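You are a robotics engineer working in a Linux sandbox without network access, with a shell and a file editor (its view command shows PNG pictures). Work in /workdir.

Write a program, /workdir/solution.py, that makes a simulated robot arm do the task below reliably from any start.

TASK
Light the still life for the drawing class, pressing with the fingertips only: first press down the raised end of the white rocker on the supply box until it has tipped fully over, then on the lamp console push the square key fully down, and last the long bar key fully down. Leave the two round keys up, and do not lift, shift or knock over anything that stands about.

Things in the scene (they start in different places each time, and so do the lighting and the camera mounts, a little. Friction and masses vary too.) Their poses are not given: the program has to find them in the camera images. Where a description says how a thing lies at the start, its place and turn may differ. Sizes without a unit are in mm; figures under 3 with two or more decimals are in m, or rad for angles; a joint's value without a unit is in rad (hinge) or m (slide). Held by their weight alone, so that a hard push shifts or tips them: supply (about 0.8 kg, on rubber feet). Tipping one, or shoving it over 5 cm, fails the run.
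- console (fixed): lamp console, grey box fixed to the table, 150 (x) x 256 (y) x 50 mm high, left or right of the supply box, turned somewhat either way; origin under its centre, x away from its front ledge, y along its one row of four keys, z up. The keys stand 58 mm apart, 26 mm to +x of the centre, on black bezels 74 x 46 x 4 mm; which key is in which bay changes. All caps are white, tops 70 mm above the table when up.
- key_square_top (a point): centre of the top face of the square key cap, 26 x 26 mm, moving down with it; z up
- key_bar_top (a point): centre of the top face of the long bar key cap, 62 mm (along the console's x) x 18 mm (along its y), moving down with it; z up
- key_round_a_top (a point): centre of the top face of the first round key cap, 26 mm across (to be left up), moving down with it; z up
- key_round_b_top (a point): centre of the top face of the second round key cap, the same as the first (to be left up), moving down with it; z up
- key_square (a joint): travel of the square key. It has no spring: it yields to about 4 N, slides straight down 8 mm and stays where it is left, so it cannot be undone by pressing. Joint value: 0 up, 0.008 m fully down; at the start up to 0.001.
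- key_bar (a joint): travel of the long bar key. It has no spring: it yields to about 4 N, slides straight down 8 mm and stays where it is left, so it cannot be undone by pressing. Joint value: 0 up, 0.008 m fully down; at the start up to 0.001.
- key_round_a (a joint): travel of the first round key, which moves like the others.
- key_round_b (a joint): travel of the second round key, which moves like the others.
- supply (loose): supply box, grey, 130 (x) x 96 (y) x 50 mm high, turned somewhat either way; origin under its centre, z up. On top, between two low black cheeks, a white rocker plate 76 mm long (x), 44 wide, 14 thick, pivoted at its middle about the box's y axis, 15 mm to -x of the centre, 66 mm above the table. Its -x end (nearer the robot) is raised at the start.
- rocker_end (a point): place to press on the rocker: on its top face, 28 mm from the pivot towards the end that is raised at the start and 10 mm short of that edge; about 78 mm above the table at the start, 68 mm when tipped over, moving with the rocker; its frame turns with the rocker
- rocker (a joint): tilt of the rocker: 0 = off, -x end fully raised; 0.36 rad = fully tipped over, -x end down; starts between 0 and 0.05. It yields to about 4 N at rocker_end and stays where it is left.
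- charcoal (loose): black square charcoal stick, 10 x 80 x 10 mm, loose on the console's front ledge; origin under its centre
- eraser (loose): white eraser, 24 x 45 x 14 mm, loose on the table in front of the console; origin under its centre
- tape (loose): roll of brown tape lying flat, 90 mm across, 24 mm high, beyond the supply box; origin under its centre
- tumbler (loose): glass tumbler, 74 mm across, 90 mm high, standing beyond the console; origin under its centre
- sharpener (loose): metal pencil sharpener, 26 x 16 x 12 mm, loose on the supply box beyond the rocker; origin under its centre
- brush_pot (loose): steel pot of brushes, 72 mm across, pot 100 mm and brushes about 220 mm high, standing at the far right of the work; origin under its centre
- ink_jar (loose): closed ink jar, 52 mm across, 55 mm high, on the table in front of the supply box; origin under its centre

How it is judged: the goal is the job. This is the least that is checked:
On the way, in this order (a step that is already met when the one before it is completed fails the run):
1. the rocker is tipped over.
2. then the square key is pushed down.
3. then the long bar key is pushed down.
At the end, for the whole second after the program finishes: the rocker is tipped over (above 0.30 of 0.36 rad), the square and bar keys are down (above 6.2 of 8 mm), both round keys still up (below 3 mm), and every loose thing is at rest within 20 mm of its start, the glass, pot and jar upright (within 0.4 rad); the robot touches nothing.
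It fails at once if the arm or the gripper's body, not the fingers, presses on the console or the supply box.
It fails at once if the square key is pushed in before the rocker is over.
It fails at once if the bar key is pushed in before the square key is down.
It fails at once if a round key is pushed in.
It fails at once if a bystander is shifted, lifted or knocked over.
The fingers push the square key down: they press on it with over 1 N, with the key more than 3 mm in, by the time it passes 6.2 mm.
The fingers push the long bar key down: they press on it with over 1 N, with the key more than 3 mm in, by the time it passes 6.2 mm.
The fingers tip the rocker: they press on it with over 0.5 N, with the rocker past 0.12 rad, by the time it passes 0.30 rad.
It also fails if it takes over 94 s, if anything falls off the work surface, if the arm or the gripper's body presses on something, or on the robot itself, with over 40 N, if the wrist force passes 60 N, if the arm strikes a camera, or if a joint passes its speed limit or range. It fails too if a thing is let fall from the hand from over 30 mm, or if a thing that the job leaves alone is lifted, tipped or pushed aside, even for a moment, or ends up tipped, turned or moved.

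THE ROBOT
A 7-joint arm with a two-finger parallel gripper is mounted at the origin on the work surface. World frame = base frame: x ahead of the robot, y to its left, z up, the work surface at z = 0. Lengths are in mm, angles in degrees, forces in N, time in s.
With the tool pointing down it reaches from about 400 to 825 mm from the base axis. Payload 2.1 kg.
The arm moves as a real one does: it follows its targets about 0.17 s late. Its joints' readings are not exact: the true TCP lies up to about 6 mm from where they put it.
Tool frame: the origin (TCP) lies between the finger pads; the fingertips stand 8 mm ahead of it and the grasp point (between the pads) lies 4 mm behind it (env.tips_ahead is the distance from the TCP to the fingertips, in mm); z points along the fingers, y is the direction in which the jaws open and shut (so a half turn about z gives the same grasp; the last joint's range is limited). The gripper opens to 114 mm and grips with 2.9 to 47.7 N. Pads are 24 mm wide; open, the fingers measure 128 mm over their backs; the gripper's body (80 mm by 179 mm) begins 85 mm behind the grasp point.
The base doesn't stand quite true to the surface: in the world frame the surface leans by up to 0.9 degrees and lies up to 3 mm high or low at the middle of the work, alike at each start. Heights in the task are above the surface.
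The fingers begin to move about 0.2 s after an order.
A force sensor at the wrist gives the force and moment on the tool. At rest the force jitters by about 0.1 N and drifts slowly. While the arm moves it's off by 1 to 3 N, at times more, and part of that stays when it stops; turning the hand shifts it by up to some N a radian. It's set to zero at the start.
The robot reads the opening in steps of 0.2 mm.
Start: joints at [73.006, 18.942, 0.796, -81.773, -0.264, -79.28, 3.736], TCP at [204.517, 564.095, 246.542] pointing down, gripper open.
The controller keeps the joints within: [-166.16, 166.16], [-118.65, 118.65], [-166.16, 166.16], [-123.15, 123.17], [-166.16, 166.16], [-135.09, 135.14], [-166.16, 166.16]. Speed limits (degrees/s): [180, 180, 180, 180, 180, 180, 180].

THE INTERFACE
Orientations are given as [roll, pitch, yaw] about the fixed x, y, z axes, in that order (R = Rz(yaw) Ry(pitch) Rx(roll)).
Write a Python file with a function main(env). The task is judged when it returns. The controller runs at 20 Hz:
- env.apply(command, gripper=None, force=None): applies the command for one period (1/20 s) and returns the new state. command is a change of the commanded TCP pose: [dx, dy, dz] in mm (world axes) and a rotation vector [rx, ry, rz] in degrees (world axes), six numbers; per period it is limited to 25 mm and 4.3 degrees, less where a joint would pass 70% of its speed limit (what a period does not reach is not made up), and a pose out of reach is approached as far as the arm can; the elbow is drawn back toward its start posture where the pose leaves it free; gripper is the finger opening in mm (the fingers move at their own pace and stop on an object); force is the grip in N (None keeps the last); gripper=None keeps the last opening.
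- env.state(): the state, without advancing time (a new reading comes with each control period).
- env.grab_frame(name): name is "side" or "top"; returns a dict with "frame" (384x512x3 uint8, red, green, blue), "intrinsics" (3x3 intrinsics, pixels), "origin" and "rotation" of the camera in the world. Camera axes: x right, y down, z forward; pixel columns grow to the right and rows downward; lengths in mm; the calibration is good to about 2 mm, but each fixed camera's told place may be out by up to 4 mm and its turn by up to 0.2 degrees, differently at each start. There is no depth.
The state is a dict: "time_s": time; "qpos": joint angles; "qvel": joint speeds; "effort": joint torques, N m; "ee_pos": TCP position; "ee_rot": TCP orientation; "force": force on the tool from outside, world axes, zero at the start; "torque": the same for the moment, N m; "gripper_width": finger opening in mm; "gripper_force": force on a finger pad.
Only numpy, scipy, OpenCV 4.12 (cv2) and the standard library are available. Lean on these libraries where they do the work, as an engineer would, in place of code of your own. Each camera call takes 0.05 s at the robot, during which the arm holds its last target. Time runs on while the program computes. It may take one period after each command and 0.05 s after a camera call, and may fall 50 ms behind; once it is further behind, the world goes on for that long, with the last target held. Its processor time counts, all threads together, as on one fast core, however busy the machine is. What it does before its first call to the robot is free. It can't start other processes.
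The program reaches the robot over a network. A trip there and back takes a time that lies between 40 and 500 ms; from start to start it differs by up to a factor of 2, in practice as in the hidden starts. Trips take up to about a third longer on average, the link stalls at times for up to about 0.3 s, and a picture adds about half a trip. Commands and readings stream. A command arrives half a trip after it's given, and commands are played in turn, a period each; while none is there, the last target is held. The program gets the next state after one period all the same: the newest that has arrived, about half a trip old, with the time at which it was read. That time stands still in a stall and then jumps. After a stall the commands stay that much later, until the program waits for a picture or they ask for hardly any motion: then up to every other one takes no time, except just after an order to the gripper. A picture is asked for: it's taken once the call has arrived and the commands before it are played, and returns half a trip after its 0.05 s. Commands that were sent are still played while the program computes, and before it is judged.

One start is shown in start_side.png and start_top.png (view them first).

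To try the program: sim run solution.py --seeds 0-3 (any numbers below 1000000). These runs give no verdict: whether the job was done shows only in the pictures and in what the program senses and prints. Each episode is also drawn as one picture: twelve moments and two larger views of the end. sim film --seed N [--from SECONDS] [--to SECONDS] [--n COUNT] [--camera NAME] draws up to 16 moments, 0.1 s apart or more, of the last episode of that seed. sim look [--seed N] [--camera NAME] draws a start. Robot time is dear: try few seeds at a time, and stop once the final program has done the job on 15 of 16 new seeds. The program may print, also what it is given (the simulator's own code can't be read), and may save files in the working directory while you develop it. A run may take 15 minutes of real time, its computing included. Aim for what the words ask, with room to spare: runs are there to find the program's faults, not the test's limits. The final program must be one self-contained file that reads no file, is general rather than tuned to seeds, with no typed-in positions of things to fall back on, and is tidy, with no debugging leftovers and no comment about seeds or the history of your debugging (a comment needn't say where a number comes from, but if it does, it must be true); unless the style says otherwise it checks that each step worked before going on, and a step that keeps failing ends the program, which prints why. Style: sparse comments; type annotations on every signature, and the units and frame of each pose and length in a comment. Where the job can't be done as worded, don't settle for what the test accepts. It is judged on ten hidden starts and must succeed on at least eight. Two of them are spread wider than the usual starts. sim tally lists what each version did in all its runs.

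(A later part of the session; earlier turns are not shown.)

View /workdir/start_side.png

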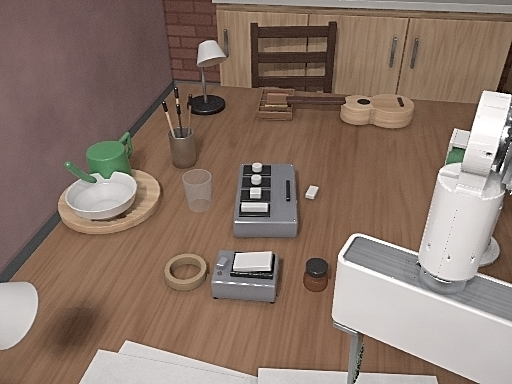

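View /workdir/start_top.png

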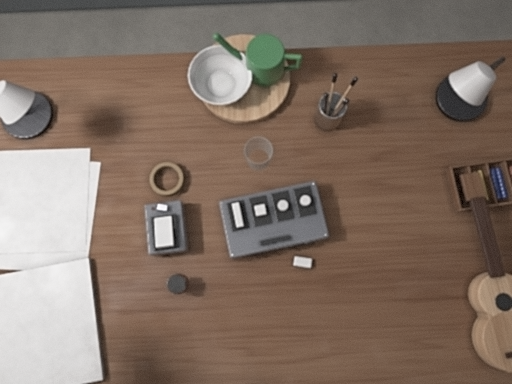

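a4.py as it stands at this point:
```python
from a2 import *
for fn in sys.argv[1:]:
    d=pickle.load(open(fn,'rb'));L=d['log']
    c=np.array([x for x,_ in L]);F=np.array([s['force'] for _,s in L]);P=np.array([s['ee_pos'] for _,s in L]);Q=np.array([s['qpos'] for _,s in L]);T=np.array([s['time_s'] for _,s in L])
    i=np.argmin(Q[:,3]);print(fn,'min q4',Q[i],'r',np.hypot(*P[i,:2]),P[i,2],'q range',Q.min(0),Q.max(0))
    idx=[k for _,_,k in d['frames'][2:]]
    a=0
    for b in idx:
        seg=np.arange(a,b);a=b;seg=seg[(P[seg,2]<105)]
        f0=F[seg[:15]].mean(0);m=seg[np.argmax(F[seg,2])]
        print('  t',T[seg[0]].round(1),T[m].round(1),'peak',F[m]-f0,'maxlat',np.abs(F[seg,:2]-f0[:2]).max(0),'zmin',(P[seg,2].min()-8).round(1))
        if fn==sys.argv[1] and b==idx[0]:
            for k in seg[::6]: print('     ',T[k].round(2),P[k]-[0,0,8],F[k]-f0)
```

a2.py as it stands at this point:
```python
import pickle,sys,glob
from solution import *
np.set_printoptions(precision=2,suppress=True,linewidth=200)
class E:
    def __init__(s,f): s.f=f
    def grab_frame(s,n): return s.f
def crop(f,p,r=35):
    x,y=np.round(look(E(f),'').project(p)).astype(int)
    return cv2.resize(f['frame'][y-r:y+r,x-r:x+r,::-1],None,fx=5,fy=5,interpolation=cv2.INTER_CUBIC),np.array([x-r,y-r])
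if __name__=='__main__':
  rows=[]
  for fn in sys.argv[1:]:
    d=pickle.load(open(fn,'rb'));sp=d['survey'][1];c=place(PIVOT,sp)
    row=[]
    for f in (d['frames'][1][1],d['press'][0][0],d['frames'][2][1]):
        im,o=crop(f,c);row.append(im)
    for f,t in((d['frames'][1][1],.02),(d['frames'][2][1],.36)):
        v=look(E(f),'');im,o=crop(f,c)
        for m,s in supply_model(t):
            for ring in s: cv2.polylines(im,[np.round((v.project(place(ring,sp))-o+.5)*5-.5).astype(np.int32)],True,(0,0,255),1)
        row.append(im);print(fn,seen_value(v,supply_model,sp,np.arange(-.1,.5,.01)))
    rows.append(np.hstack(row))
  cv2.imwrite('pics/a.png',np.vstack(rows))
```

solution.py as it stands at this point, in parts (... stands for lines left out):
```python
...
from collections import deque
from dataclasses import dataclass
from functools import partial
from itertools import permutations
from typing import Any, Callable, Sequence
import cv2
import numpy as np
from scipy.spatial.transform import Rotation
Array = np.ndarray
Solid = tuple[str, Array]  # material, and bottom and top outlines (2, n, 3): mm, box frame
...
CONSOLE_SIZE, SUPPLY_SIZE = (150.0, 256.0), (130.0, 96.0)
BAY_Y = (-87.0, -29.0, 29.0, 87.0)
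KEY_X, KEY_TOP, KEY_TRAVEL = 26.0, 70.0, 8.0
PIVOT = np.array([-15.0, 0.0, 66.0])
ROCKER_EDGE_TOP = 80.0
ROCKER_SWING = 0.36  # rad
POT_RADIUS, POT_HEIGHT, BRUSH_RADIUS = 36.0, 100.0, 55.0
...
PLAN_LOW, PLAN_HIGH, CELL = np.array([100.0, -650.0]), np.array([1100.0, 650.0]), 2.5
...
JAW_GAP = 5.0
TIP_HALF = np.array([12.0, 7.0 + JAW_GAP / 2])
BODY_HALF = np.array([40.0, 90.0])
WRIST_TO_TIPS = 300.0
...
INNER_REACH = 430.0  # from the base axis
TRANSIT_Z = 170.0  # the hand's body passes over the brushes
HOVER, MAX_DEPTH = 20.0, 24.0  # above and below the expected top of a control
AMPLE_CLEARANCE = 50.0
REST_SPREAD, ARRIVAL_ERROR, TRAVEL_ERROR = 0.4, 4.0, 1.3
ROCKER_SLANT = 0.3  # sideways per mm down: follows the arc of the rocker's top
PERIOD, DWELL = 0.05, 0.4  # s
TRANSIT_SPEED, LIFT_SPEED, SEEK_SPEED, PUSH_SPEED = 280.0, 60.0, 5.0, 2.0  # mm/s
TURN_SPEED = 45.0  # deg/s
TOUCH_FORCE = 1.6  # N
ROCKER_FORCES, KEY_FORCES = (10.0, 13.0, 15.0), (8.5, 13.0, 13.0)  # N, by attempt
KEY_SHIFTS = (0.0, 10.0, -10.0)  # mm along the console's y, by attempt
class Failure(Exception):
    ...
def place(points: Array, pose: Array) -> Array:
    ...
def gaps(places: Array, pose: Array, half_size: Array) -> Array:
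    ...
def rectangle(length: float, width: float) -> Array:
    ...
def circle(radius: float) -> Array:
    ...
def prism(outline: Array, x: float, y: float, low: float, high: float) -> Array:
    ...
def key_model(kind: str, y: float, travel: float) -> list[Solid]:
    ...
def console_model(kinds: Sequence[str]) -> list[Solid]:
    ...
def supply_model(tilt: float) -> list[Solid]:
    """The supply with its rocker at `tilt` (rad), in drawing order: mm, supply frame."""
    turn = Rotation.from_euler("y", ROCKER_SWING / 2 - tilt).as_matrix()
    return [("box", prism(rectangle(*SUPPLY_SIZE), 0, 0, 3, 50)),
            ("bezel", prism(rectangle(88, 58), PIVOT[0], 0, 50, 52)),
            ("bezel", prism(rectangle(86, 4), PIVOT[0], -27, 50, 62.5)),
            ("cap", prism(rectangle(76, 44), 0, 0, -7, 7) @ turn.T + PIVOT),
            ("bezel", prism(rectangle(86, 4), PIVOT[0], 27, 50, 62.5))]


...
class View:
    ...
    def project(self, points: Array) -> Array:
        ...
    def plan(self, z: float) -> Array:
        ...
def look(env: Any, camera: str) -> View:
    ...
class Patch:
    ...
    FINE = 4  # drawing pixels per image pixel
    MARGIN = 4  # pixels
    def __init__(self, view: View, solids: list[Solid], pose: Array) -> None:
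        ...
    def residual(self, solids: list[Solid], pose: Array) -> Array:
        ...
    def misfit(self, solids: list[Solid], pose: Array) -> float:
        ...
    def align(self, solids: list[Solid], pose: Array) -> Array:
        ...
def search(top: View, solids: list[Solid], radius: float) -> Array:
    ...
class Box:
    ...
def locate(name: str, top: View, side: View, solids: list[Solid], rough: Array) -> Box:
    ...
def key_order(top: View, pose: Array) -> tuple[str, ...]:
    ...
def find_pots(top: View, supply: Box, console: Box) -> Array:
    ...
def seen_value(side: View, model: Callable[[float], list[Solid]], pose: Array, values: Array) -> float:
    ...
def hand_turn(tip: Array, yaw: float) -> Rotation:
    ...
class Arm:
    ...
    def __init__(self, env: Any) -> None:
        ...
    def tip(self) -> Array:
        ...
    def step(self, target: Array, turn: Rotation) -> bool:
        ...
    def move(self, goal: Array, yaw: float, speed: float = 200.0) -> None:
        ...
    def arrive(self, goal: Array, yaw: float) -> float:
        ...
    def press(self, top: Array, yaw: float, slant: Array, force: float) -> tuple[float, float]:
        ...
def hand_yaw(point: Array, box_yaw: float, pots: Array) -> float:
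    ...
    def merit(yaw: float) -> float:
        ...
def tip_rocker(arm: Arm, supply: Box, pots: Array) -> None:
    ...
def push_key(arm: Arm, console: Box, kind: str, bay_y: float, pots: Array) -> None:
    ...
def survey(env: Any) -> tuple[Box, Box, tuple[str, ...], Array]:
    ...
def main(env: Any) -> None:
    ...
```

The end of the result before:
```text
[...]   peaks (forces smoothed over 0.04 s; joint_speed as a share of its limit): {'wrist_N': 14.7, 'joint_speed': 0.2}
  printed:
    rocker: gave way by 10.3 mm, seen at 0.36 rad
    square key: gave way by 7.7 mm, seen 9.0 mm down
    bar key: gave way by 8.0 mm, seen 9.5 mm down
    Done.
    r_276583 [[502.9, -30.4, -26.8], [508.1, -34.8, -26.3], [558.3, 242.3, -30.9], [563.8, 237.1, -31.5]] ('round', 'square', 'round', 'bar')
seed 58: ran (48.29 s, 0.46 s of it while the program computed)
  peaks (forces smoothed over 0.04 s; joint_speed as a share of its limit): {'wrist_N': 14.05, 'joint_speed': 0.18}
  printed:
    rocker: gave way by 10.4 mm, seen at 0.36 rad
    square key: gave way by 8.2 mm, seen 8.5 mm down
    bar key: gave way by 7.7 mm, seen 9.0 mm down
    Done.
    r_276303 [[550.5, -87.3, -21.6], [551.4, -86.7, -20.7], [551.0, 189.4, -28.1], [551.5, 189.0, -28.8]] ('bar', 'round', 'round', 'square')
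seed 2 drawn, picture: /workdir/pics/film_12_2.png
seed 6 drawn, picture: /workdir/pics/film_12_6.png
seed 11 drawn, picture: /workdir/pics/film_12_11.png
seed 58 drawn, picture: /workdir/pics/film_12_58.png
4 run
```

```bash
cd /workdir; python3 a4.py data/r_*.pkl | grep -v '^     '; cat > a5.py <<'E'
from a2 import *
rows=[]
for fn in sys.argv[1:]:
    d=pickle.load(open(fn,'rb'));_,sp,_,cp,k,_=d['survey']
    C=[place(PIVOT,sp)]+[place(np.array([26,BAY_Y[k.index(n)],66.]),cp) for n in('square','bar')]
    row=[]
    for i in range(3): row+=[crop(d['press'][i][0],C[i],30)[0],crop(d['frames'][2+i][1],C[i],30)[0]]
    rows.append(np.hstack(row))
cv2.imwrite('pics/a.png',np.vstack(rows))
E
python3 a5.py data/r_*.pkl
```

View /workdir/pics/a.png

View /workdir/pics/film_12_6.png

```text
data/r_276303.pkl min q4 [  -0.35   17.09   -3.78 -107.59    1.31  -56.68   17.  ] r 499.59264417648575 80.31964829417508 q range [  -0.36   11.29  -21.92 -107.59   -2.66  -79.17    3.78] [ 72.92  33.02   5.76 -76.81   5.38 -55.36  55.61]
  t 9.1 18.2 peak [ 0.04  1.09 14.19] maxlat [5.04 1.25] zmin 71.4
  t 22.6 32.2 peak [-0.52  0.75 10.87] maxlat [1.17 1.03] zmin 69.2
  t 35.8 45.4 peak [-1.3   0.84 11.77] maxlat [1.76 1.3 ] zmin 66.4
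data/r_276583.pkl min q4 [  11.87   12.73   -8.92 -113.83    2.46  -55.01   28.95] r 448.8410382844679 79.32951189752352 q range [  11.7     6.17  -23.73 -113.83   -1.88  -79.13    3.8 ] [ 72.93  36.11   3.66 -72.21   4.57 -53.67  61.08]
  t 9.0 18.2 peak [ 0.04  0.33 14.81] maxlat [3.33 1.5 ] zmin 70.7
  t 22.4 31.8 peak [-1.37  0.39 11.83] maxlat [1.62 1.08] zmin 68.1
  t 35.0 44.0 peak [-0.94  0.01 10.74] maxlat [1.47 2.02] zmin 69.8
data/r_279312.pkl min q4 [  -7.59   19.35   -2.92 -104.37    1.05  -56.79    1.22] r 527.6588495517589 80.43133075653893 q range [  -7.63   13.49  -20.34 -104.37   -1.05  -79.19   -2.3 ] [ 72.91  25.62   4.44 -81.77   5.74 -56.17  36.58]
  t 9.4 18.4 peak [-0.15  1.16 12.61] maxlat [1.58 1.68] zmin 71.9
  t 22.2 32.5 peak [-0.56  1.15 12.  ] maxlat [1.48 1.15] zmin 66.3
  t 35.6 45.0 peak [-0.59  0.47 10.95] maxlat [1.5  0.96] zmin 67.9
data/r_306711.pkl min q4 [  -5.75   11.46  -19.4  -116.85    4.66  -54.24  -33.63] r 413.51512234988786 76.36580191019112 q range [  -5.86    2.83  -25.83 -116.85   -0.27  -79.14  -33.63] [ 72.91  19.71   0.99 -81.78   4.66 -54.24  37.74]
  t 8.8 17.9 peak [ 1.05  2.42 13.33] maxlat [3.67 2.83] zmin 68.4
  t 22.4 31.4 peak [-0.5   0.86 11.65] maxlat [1.93 1.04] zmin 66.1
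  t 34.3 43.6 peak [-0.98  0.48 11.4 ] maxlat [1.69 1.18] zmin 66.8
```

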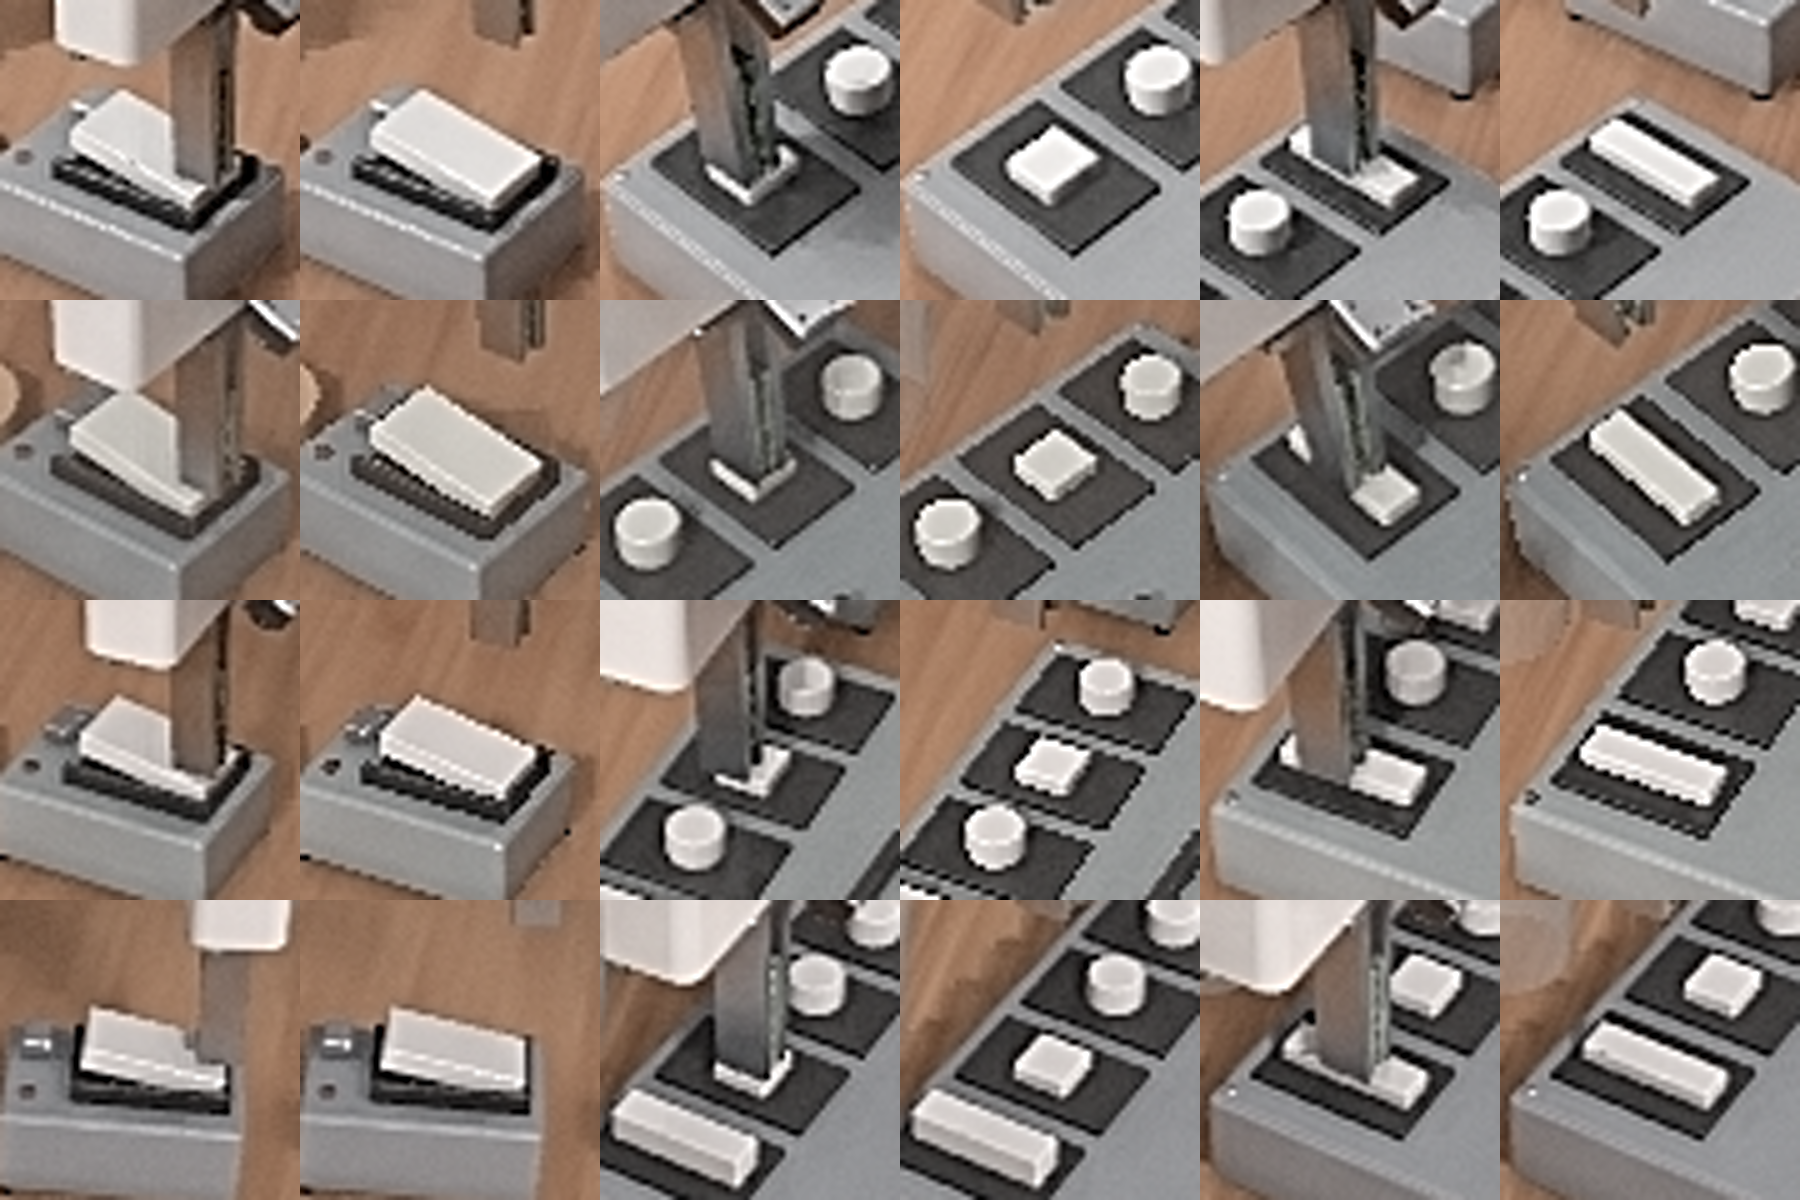

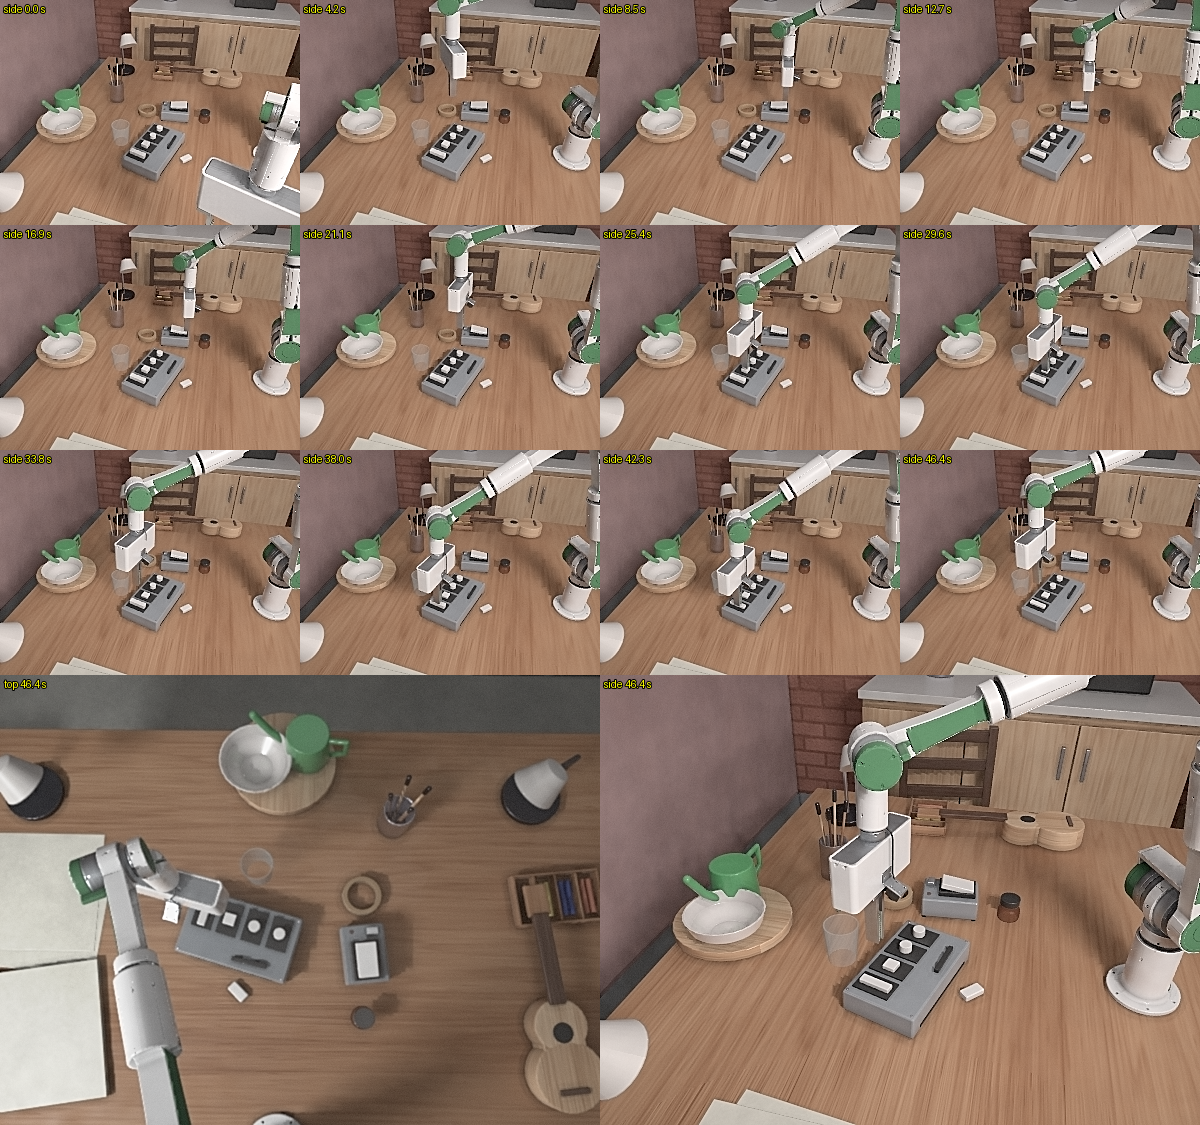

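```bash
cd /workdir; cat > a6.py <<'E'
from a2 import *
D=[pickle.load(open(f,'rb')) for f in sorted(glob.glob('data/r_*.pkl'))+sorted(glob.glob('data/old/r_*.pkl'))]
def model(tilt,h):
    m=supply_model(tilt)
    for i in (2,4): m[i][1][1,:,2]=h
    return m
R=np.arange(-.1,.55,.01)
for h in (59,60,61,62,63):
    out=[]
    for d in D:
        v0=look(E(d['frames'][1][1]),'');v1=look(E(d['frames'][2][1]),'');m=model(.025,h);p=d['survey'][1]
        p=Patch(v0,m,p).align(m,p); q=np.r_[p[:2],d['survey'][0][2]]
        f=partial(model,h=h)
        out.append([seen_value(v0,f,p,R),seen_value(v1,f,p,R),seen_value(v1,f,q,R),p[2]-q[2]])
    print(h);print(np.array(out).T)
E
OMP_NUM_THREADS=1 python3 a6.py
```

```text
59
[[-0.03 -0.02 -0.02  0.04  0.01 -0.02  0.01]
 [ 0.36  0.32  0.34  0.4   0.37  0.34  0.33]
 [ 0.34  0.36  0.37  0.41  0.38  0.37  0.37]
 [ 0.22 -0.54 -0.78 -0.39  0.4  -0.89 -0.76]]
60
[[-0.03 -0.02 -0.01  0.03  0.01 -0.01  0.01]
 [ 0.36  0.36  0.38  0.42  0.37  0.38  0.36]
 [ 0.35  0.36  0.39  0.42  0.37  0.4   0.38]
 [ 0.4  -0.12 -0.08 -0.17  0.46 -0.51 -0.41]]
61
[[-0.04 -0.02 -0.02  0.02  0.01 -0.02  0.01]
 [ 0.32  0.38  0.41  0.42  0.37  0.39  0.36]
 [ 0.32  0.38  0.4   0.42  0.37  0.4   0.34]
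 [ 0.92  0.29  0.38  0.09  0.53  0.31 -0.32]]
62
[[-0.03 -0.01 -0.    0.02  0.01 -0.01 -0.  ]
 [ 0.39  0.39  0.41  0.44  0.37  0.41  0.37]
 [ 0.35  0.35  0.39  0.43  0.37  0.4   0.37]
 [ 1.21  0.73  1.51  0.79  0.55  0.91 -0.08]]
63
[[-0.03 -0.01 -0.02  0.02  0.01 -0.01  0.01]
 [ 0.36  0.36  0.41  0.43  0.36  0.41  0.38]
 [ 0.34  0.35  0.38  0.44  0.37  0.39  0.37]
 [ 1.    0.87  1.52  0.79  0.52  1.23  0.2 ]]
```

```bash
cd /workdir; sed -i 's/27, 50, 62.5)/27, 50, 60)/' solution.py
cat solution.py > fault.py; cat >> fault.py <<'E'

_sv = survey
def survey(env):
    s, c, k, p = _sv(env)
    s.pose[:2] = place(np.array([14.0, 0, 0]), s.pose)[:2]
    c.pose[:2] = place(np.array([0, 21.0, 0]), c.pose)[:2]
    return s, c, k, p
E
sim run fault.py --seeds 24; cat solution.py
```

```text
seed 24: stopped at 94.01 s: out of time (94.01 s, 0.45 s of it while the program computed)
  peaks (forces smoothed over 0.04 s; joint_speed as a share of its limit): {'wrist_N': 17.92, 'joint_speed': 0.27}
  printed:
    rocker: gave way by 8.3 mm, seen at 0.27 rad
    rocker: gave way by 0.8 mm, seen at 0.27 rad
    square key: gave way by 0.3 mm, seen 2.5 mm down
    square key: gave way by 0.3 mm, seen 2.5 mm down
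    square key: gave way by 8.5 mm, seen 9.0 mm down
    bar key: gave way by 0.2 mm, seen 2.0 mm down
seed 24 drawn, picture: /workdir/pics/film_13_24.png
1 run
"""Tip the supply's rocker, then push the console's square key and bar key down.

Lengths are in mm, forces in N, times in s, angles in degrees unless marked rad.
A pose is [x mm, y mm, yaw deg] of a box's own frame in the world frame.
"""
from collections import deque
from dataclasses import dataclass
from functools import partial
from itertools import permutations
from typing import Any, Callable, Sequence

import cv2
import numpy as np
from scipy.spatial.transform import Rotation

Array = np.ndarray
Solid = tuple[str, Array]  # material, and bottom and top outlines (2, n, 3): mm, box frame

# Things: mm, in the frame of their box.
CONSOLE_SIZE, SUPPLY_SIZE = (150.0, 256.0), (130.0, 96.0)
BAY_Y = (-87.0, -29.0, 29.0, 87.0)
KEY_X, KEY_TOP, KEY_TRAVEL = 26.0, 70.0, 8.0
PIVOT = np.array([-15.0, 0.0, 66.0])
ROCKER_EDGE_TOP = 80.0
ROCKER_SWING = 0.36  # rad
POT_RADIUS, POT_HEIGHT, BRUSH_RADIUS = 36.0, 100.0, 55.0

# Searched part of the table and its cell size: mm, world frame.
PLAN_LOW, PLAN_HIGH, CELL = np.array([100.0, -650.0]), np.array([1100.0, 650.0]), 2.5

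# Hand: mm, tool frame; half sizes are along x and y.
JAW_GAP = 5.0
TIP_HALF = np.array([12.0, 7.0 + JAW_GAP / 2])
BODY_HALF = np.array([40.0, 90.0])
WRIST_TO_TIPS = 300.0

# Paths of the fingertips: mm, world frame.
INNER_REACH = 430.0  # from the base axis
TRANSIT_Z = 170.0  # the hand's body passes over the brushes
HOVER, MAX_DEPTH = 20.0, 24.0  # above and below the expected top of a control
AMPLE_CLEARANCE = 50.0
REST_SPREAD, ARRIVAL_ERROR, TRAVEL_ERROR = 0.4, 4.0, 1.3
ROCKER_SLANT = 0.3  # sideways per mm down: follows the arc of the rocker's top

PERIOD, DWELL = 0.05, 0.4  # s
TRANSIT_SPEED, LIFT_SPEED, SEEK_SPEED, PUSH_SPEED = 280.0, 60.0, 5.0, 2.0  # mm/s
TURN_SPEED = 45.0  # deg/s
TOUCH_FORCE = 1.6  # N
ROCKER_FORCES, KEY_FORCES = (10.0, 13.0, 15.0), (8.5, 13.0, 13.0)  # N, by attempt
KEY_SHIFTS = (0.0, 10.0, -10.0)  # mm along the console's y, by attempt


class Failure(Exception):
    """A step could not be done."""


# ---------------------------------------------------------------- shapes

def place(points: Array, pose: Array) -> Array:
    """Points (mm) from the frame of the box at `pose` to the world frame."""
    turn = Rotation.from_euler("z", pose[2], degrees=True).as_matrix()
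    return points @ turn.T + [pose[0], pose[1], 0.0]


def gaps(places: Array, pose: Array, half_size: Array) -> Array:
    """Distances (mm) of `places` (x, y in mm, world frame) from a rectangle at `pose`."""
    turn = Rotation.from_euler("z", pose[2], degrees=True).as_matrix()[:2, :2]
    return np.linalg.norm(np.maximum(np.abs((places - pose[:2]) @ turn) - half_size, 0), axis=1)


def rectangle(length: float, width: float) -> Array:
    """Centred outline: mm along x and y."""
    return np.array([[-1, -1], [1, -1], [1, 1], [-1, 1]]) * [length / 2, width / 2]


def circle(radius: float) -> Array:
    """Centred outline: mm."""
    angles = np.linspace(0, 2 * np.pi, 20, endpoint=False)
    return radius * np.c_[np.cos(angles), np.sin(angles)]


def prism(outline: Array, x: float, y: float, low: float, high: float) -> Array:
    """The outline set at (x, y) between two heights: mm, box frame."""
    return np.array([[[x + u, y + v, z] for u, v in outline] for z in (low, high)])


def key_model(kind: str, y: float, travel: float) -> list[Solid]:
    """The key in the bay at `y`, pushed in by `travel`: mm, console frame."""
    outline = {"round": circle(13), "square": rectangle(26, 26), "bar": rectangle(62, 18)}[kind]
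    return [("bezel", prism(rectangle(74, 46), KEY_X, y, 50, 54)),
            ("cap", prism(outline, KEY_X, y, 54, KEY_TOP - travel))]


def console_model(kinds: Sequence[str]) -> list[Solid]:
    """The console with all keys up, in drawing order: mm, console frame."""
    bezels, caps = zip(*(key_model(kind, y, 0.0) for kind, y in zip(kinds, BAY_Y)))
    return [("box", prism(rectangle(*CONSOLE_SIZE), 0, 0, 0, 50)), *bezels, *caps]


def supply_model(tilt: float) -> list[Solid]:
    """The supply with its rocker at `tilt` (rad), in drawing order: mm, supply frame."""
    turn = Rotation.from_euler("y", ROCKER_SWING / 2 - tilt).as_matrix()
    return [("box", prism(rectangle(*SUPPLY_SIZE), 0, 0, 3, 50)),
            ("bezel", prism(rectangle(88, 58), PIVOT[0], 0, 50, 52)),
            ("bezel", prism(rectangle(86, 4), PIVOT[0], -27, 50, 60)),
            ("cap", prism(rectangle(76, 44), 0, 0, -7, 7) @ turn.T + PIVOT),
            ("bezel", prism(rectangle(86, 4), PIVOT[0], 27, 50, 60))]


# ---------------------------------------------------------------- vision

@dataclass
class View:
    image: Array
    intrinsics: Array  # pixels
    origin: Array  # mm, world frame
    rotation: Array  # camera axes to world axes

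    def project(self, points: Array) -> Array:
        """Pixels of points given in mm, world frame."""
        rays = (points - self.origin) @ self.rotation @ self.intrinsics.T
        return rays[..., :2] / rays[..., 2:]

    def plan(self, z: float) -> Array:
        """The image laid on the world plane at height `z` (mm): rows along x, columns along y."""
        x, y = np.meshgrid(*(np.arange(a, b, CELL) for a, b in zip(PLAN_LOW, PLAN_HIGH)), indexing="ij")
        pixels = self.project(np.dstack([x, y, np.full_like(x, z)])).astype(np.float32)
        return cv2.remap(self.image, pixels, None, cv2.INTER_LINEAR, borderMode=cv2.BORDER_REPLICATE)


def look(env: Any, camera: str) -> View:
    shot = env.grab_frame(camera)
    image = cv2.GaussianBlur(shot["frame"].astype(np.float32), (0, 0), 0.7)
    rotation = Rotation.from_euler("xyz", shot["rotation"], degrees=True).as_matrix()
    return View(image, np.asarray(shot["intrinsics"]), np.asarray(shot["origin"]), rotation)


class Patch:
    """The pixels around a model, compared with flat-coloured drawings of it."""

    FINE = 4  # drawing pixels per image pixel
    MARGIN = 4  # pixels

    def __init__(self, view: View, solids: list[Solid], pose: Array) -> None:
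        corners = np.vstack([outlines.reshape(-1, 3) for _, outlines in solids])
        hull = cv2.convexHull(np.round(view.project(place(corners, pose))).astype(np.int32))
        mask = cv2.fillConvexPoly(np.zeros(view.image.shape[:2], np.uint8), hull, 1)
        mask = cv2.dilate(mask, None, iterations=self.MARGIN)
        if not mask.any():
            raise Failure("a box lies outside a camera's picture")
        left, top, width, height = cv2.boundingRect(mask)
        self.view, self.corner, self.size = view, np.array([left, top]), (width, height)
        self.mask = mask[top:top + height, left:left + width] > 0
        self.pixels = view.image[mask > 0]

    def residual(self, solids: list[Solid], pose: Array) -> Array:
        """Image minus drawing, with the best colour for each material's top and sides."""
        materials = list(dict.fromkeys(material for material, _ in solids))
        labels = np.zeros(np.multiply(self.mask.shape, self.FINE), np.uint8)
        for material, outlines in solids:
            pixels = self.view.project(place(outlines, pose)) - self.corner
            fixed = np.round(((pixels + 0.5) * self.FINE - 0.5) * 16).astype(np.int32)
            label = 2 * materials.index(material) + 1
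            cv2.fillConvexPoly(labels, cv2.convexHull(fixed.reshape(-1, 2)), label, shift=4)
            cv2.fillConvexPoly(labels, fixed[1], label + 1, shift=4)
        layers = [cv2.resize((labels == label).astype(np.float32), self.size, interpolation=cv2.INTER_AREA)
                  for label in range(2 * len(materials) + 1)]
        cover = np.array([cv2.GaussianBlur(layer, (0, 0), 0.7)[self.mask] for layer in layers], float)
        colours = np.linalg.solve(cover @ cover.T + 1e-3 * np.eye(len(cover)), cover @ self.pixels)
        return (self.pixels - cover.T @ colours).ravel()

    def misfit(self, solids: list[Solid], pose: Array) -> float:
        """The share of the patch's variance that the drawing leaves unexplained."""
        return float(np.mean(self.residual(solids, pose) ** 2) / self.pixels.var(axis=0).mean())

    def align(self, solids: list[Solid], pose: Array) -> Array:
        """The best pose near `pose`, by robust Gauss-Newton steps."""
        for _ in range(10):
            error = self.residual(solids, pose)
            weight = 1 / np.hypot(1, error / 25)
            slopes = np.array([self.residual(solids, pose + step) - self.residual(solids, pose - step)
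                               for step in np.eye(3)]) / 2
            change = np.linalg.lstsq((slopes * weight).T, -error * weight, rcond=None)[0]
            pose = pose + np.clip(change, -3, 3)
            if np.abs(change).max() < 0.1:
                break
        return pose


def search(top: View, solids: list[Solid], radius: float) -> Array:
    """Rough pose of a box that fits in `radius` (mm), by matching turned templates."""
    plan = top.plan(60.0)[..., 2]
    shades = {"box": 110, "bezel": 50, "cap": 220}
    half = int(radius / CELL)
    matches = []
    for yaw in np.arange(-80.0, 81.0, 4.0):
        template = np.full((2 * half + 1, 2 * half + 1), 70, np.uint8)
        for material, outlines in solids:
            cells = place(outlines[1], np.array([0, 0, yaw]))[:, 1::-1] / CELL + half
            cv2.fillConvexPoly(template, np.round(cells * 16).astype(np.int32), shades[material], shift=4)
        scores = cv2.matchTemplate(plan, template.astype(np.float32), cv2.TM_CCOEFF_NORMED)
        _, score, _, (column, row) = cv2.minMaxLoc(scores)
        matches.append((score, *(PLAN_LOW + (np.array([row, column]) + half) * CELL), yaw))
    return np.array(max(matches)[1:])


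@dataclass
class Box:
    pose: Array  # mm, deg; world frame, from both cameras
    side_pose: Array  # mm, deg; world frame, as the side camera alone has it


def locate(name: str, top: View, side: View, solids: list[Solid], rough: Array) -> Box:
    """Refine the `rough` pose (mm, deg; world frame) of a box in both pictures."""
    patch = Patch(top, solids, rough)
    top_pose = patch.align(solids, rough)
    if patch.misfit(solids, top_pose) > 0.45:
        raise Failure(f"the {name} was not found in the top picture")
    side_pose = Patch(side, solids, top_pose).align(solids, top_pose)
    if np.linalg.norm(side_pose[:2] - top_pose[:2]) > 22 or abs(side_pose[2] - top_pose[2]) > 5:  # mm, deg
        return Box(top_pose, top_pose)
    # The point (mm, world frame) nearest to both sight lines and to the stated height.
    rows, values = [np.array([[0.0, 0.0, 1.0]])], [np.array([KEY_TOP])]
    for view, pose in ((top, top_pose), (side, side_pose)):
        sight = np.r_[pose[:2], KEY_TOP] - view.origin
        rows.append(np.eye(3) - np.outer(sight, sight) / (sight @ sight))
        values.append(rows[-1] @ view.origin)
    point = np.linalg.lstsq(np.vstack(rows), np.concatenate(values), rcond=None)[0]
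    return Box(np.r_[point[:2], top_pose[2]], side_pose)


def key_order(top: View, pose: Array) -> tuple[str, ...]:
    """Which key is in which bay of the console at `pose`."""
    orders = sorted(set(permutations(("round", "round", "square", "bar"))))
    patch = Patch(top, console_model(orders[0]), pose)
    return orders[np.argmin([patch.misfit(console_model(order), pose) for order in orders])]


def find_pots(top: View, supply: Box, console: Box) -> Array:
    """Places (x, y in mm, world frame) that look like the brush pot: a dark grey disc ringed by table."""
    red, green, blue = cv2.split(top.plan(POT_HEIGHT))
    wood = np.clip((red - np.maximum(green, blue)) / (red + 10) / 0.15, 0, 1)
    dark = np.clip(2 - 1.5 * red / np.median(red), 0, 1)
    dark_grey = dark * (1 - wood) * (np.abs(green - blue) < 0.2 * green)
    radii = np.hypot(*np.mgrid[-24:25, -24:25]) * CELL
    mouth, ring = radii < POT_RADIUS - 2, (radii > POT_RADIUS + 8) & (radii < POT_RADIUS + 22)
    score = cv2.filter2D(dark_grey, -1, mouth / mouth.sum()) * cv2.filter2D(wood, -1, ring / ring.sum())
    peaks = (score > 0.12) & (score == cv2.dilate(score, np.ones((21, 21))))
    places = PLAN_LOW + np.argwhere(peaks) * CELL
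    for box, size in ((supply, SUPPLY_SIZE), (console, CONSOLE_SIZE)):
        places = places[gaps(places, box.pose, np.array(size) / 2) > POT_RADIUS - 5]
    return places[places[:, 0] > supply.pose[0]]  # the ink jar's lid, in front of the supply, looks alike


def seen_value(side: View, model: Callable[[float], list[Solid]], pose: Array, values: Array) -> float:
    """The joint value among `values` whose model, at `pose`, best explains the picture."""
    patch = Patch(side, model(values[0]) + model(values[-1]), pose)
    return float(values[np.argmin([patch.misfit(model(value), pose) for value in values])])


# ---------------------------------------------------------------- motion

def hand_turn(tip: Array, yaw: float) -> Rotation:
    """World orientation of the tool with its tips at `tip` (mm, world frame) and `yaw` (deg).

    It points down, but leans near the base so that the wrist stays within reach.
    """
    radius = np.hypot(tip[0], tip[1])
    lean = np.clip((INNER_REACH - radius) / WRIST_TO_TIPS, 0.0, 0.2)  # rad
    axis = np.array([-tip[1], tip[0], 0.0]) / radius
    return Rotation.from_rotvec(lean * axis) * Rotation.from_euler("xyz", [180.0, 0.0, yaw], degrees=True)


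class Arm:
    """Streams targets for the fingertips: mm, world frame."""

    def __init__(self, env: Any) -> None:
        self.env = env
        self.state = env.state()
        self.ahead = np.array([0.0, 0.0, env.tips_ahead])  # mm, tool frame
        self.turn = Rotation.from_euler("xyz", self.state["ee_rot"], degrees=True)
        self.target = self.tip()

    def tip(self) -> Array:
        """Where the joints' readings put the fingertips: mm, world frame."""
        return self.state["ee_pos"] + self.turn.apply(self.ahead)

    def step(self, target: Array, turn: Rotation) -> bool:
        """Send one period's target (mm, world frame); tell whether a new reading came."""
        before = self.state["time_s"]
        shift = target - turn.apply(self.ahead) - self.target + self.turn.apply(self.ahead)
        swing = (turn * self.turn.inv()).as_rotvec(degrees=True)
        self.state = self.env.apply(np.r_[shift, swing], gripper=JAW_GAP)
        self.target, self.turn = target, turn
        return self.state["time_s"] > before

    def move(self, goal: Array, yaw: float, speed: float = 200.0) -> None:
        """Swing about the base to `goal` (mm, world frame) and `yaw` (deg), at about `speed` (mm/s)."""
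        start, end = (np.array([np.hypot(*p[:2]), np.arctan2(p[1], p[0]), p[2]]) for p in (self.target, goal))
        first_turn = self.turn
        swing = (hand_turn(goal, yaw) * first_turn.inv()).as_rotvec(degrees=True)
        duration = 1.5 * max(np.linalg.norm(goal - self.target) / speed, np.linalg.norm(swing) / TURN_SPEED, 0.2)
        for share in np.linspace(0, 1, int(duration / PERIOD) + 1)[1:]:
            eased = share ** 2 * (3 - 2 * share)
            radius, bearing, z = start + eased * (end - start)
            self.step(np.array([radius * np.cos(bearing), radius * np.sin(bearing), z]),
                      Rotation.from_rotvec(eased * swing, degrees=True) * first_turn)

    def arrive(self, goal: Array, yaw: float) -> float:
        """Come to rest in free air at `goal` (mm, world frame); return the force's zero along z (N)."""
        for _ in range(3):
            self.move(goal, yaw)
            tips, forces = deque(maxlen=6), deque(maxlen=6)
            for _ in range(int(3.0 / PERIOD)):
                if self.step(self.target, self.turn):
                    tips.append(self.tip())
                    forces.append(self.state["force"][2])
                at_rest = len(tips) == tips.maxlen and np.ptp(tips, axis=0).max() < REST_SPREAD
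                if at_rest and np.linalg.norm(self.tip() - goal) < ARRIVAL_ERROR:
                    self.target = self.tip()
                    self.move(goal, yaw)
                    return float(np.mean(forces))
            self.target = self.tip()
        raise Failure(f"the arm did not reach {np.round(goal)} mm")

    def press(self, top: Array, yaw: float, slant: Array, force: float) -> tuple[float, float]:
        """Push through `top` (mm, world frame) until it resists with `force` (N), then lift clear.

        The tips go `slant` (mm, world frame) sideways for each mm down.
        Returns the heights of the first touch and of the stop: mm, world frame.
        """
        down = slant - [0.0, 0.0, 1.0]
        hover = top - HOVER * down
        self.move(np.r_[hover[:2], max(self.target[2], TRANSIT_Z)], yaw, TRANSIT_SPEED)
        zero = self.arrive(hover, yaw)
        touch, load, fresh = hover[2], 0.0, True
        while load < force and self.target[2] > top[2] - MAX_DEPTH:
            speed = PUSH_SPEED if load > TOUCH_FORCE else SEEK_SPEED
            fresh = self.step(self.target + down * (speed * PERIOD if fresh else 0.0), self.turn)
            load = self.state["force"][2] - zero
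            if load < TOUCH_FORCE:
                touch = self.tip()[2]
        for _ in range(int(DWELL / PERIOD)):
            self.step(self.target, self.turn)
        stop = self.tip()[2]
        self.move(np.r_[self.target[:2], hover[2]], yaw, LIFT_SPEED)
        self.move(np.r_[self.target[:2], TRANSIT_Z], yaw)
        return touch, stop


# ---------------------------------------------------------------- task

def hand_yaw(point: Array, box_yaw: float, pots: Array) -> float:
    """The world yaw (deg) nearest the box's that keeps the hand, over `point`, clear of `pots` (mm, world frame)."""
    def merit(yaw: float) -> float:
        clearances = gaps(pots, np.r_[point[:2], yaw], BODY_HALF) - BRUSH_RADIUS
        return clearances.min(initial=AMPLE_CLEARANCE) - 0.1 * abs(yaw - box_yaw)

    return float(max(box_yaw + np.arange(-60.0, 61.0, 5.0), key=merit))


def tip_rocker(arm: Arm, supply: Box, pots: Array) -> None:
    """Tip the rocker, keeping clear of `pots` (mm, world frame)."""
    lever = 22.0  # mm from the pivot to the tips' nearest edge, along the supply's -x
    yaw = hand_yaw(place(PIVOT - [lever + TIP_HALF[0], 0, 0], supply.pose), supply.pose[2], pots)
    skew = np.radians(yaw - supply.pose[2])
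    tip_half = TIP_HALF @ np.abs([np.cos(skew), np.sin(skew)])  # mm along the supply's x
    slant = place(np.array([-ROCKER_SLANT, 0.0, 0.0]), supply.pose * [0, 0, 1])
    for attempt, force in enumerate(ROCKER_FORCES):
        top = place(np.array([PIVOT[0] - lever - tip_half, 0.0, ROCKER_EDGE_TOP]), supply.pose)  # mm, world frame
        touch, stop = arm.press(top, yaw, slant, force)
        tilt = seen_value(look(arm.env, "side"), supply_model, supply.side_pose, np.arange(-0.04, 0.45, 0.01))
        print(f"rocker: gave way by {touch - stop:.1f} mm, seen at {tilt:.2f} rad")
        unmoved = attempt > 0 and touch - stop < 2.0  # mm: a harder push met the same stop
        if tilt > (0.24 if unmoved else 0.325):  # rad
            return
        missed = stop < PIVOT[2] - 5.0  # mm: the tips went past the rocker's end
        lever += -10.0 if missed else 3.0
    raise Failure("the rocker did not tip over")


def push_key(arm: Arm, console: Box, kind: str, bay_y: float, pots: Array) -> None:
    """Push down the key at `bay_y` (mm, console frame), keeping clear of `pots` (mm, world frame)."""
    for shift, force in zip(KEY_SHIFTS, KEY_FORCES):
        top = place(np.array([KEY_X, bay_y + shift, KEY_TOP]), console.pose)  # mm, world frame
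        touch, stop = arm.press(top, hand_yaw(top, console.pose[2], pots), np.zeros(3), force)
        depths = np.arange(-2.0, 12.0, 0.5)  # mm along the console's -z
        seen = seen_value(look(arm.env, "side"), partial(key_model, kind, bay_y), console.side_pose, depths)
        print(f"{kind} key: gave way by {touch - stop:.1f} mm, seen {seen:.1f} mm down")
        if abs(touch - stop - KEY_TRAVEL) < TRAVEL_ERROR or seen > KEY_TRAVEL - TRAVEL_ERROR:
            return
    raise Failure(f"the {kind} key did not go down")


def survey(env: Any) -> tuple[Box, Box, tuple[str, ...], Array]:
    """The supply, the console, the keys by bay and the pot-like places (mm, world frame)."""
    problem = ""
    for _ in range(3):
        top, side = look(env, "top"), look(env, "side")
        try:
            raised = supply_model(0.025)
            supply = locate("supply", top, side, raised, search(top, raised, 75.0))
            plain = console_model(["round"] * 4)
            rough = search(top, plain, 140.0)
            rough = Patch(top, plain, rough).align(plain, rough)
            kinds = key_order(top, rough)
            console = locate("console", top, side, console_model(kinds), rough)
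            return supply, console, kinds, find_pots(top, supply, console)
        except Failure as failure:
            problem = str(failure)
    raise Failure(problem)


def main(env: Any) -> None:
    try:
        supply, console, kinds, pots = survey(env)
        arm = Arm(env)
        tip_rocker(arm, supply, pots)
        for kind in ("square", "bar"):
            push_key(arm, console, kind, BAY_Y[kinds.index(kind)], pots)
        print("Done.")
    except Failure as failure:
        print(f"Stopped: {failure}.")
```

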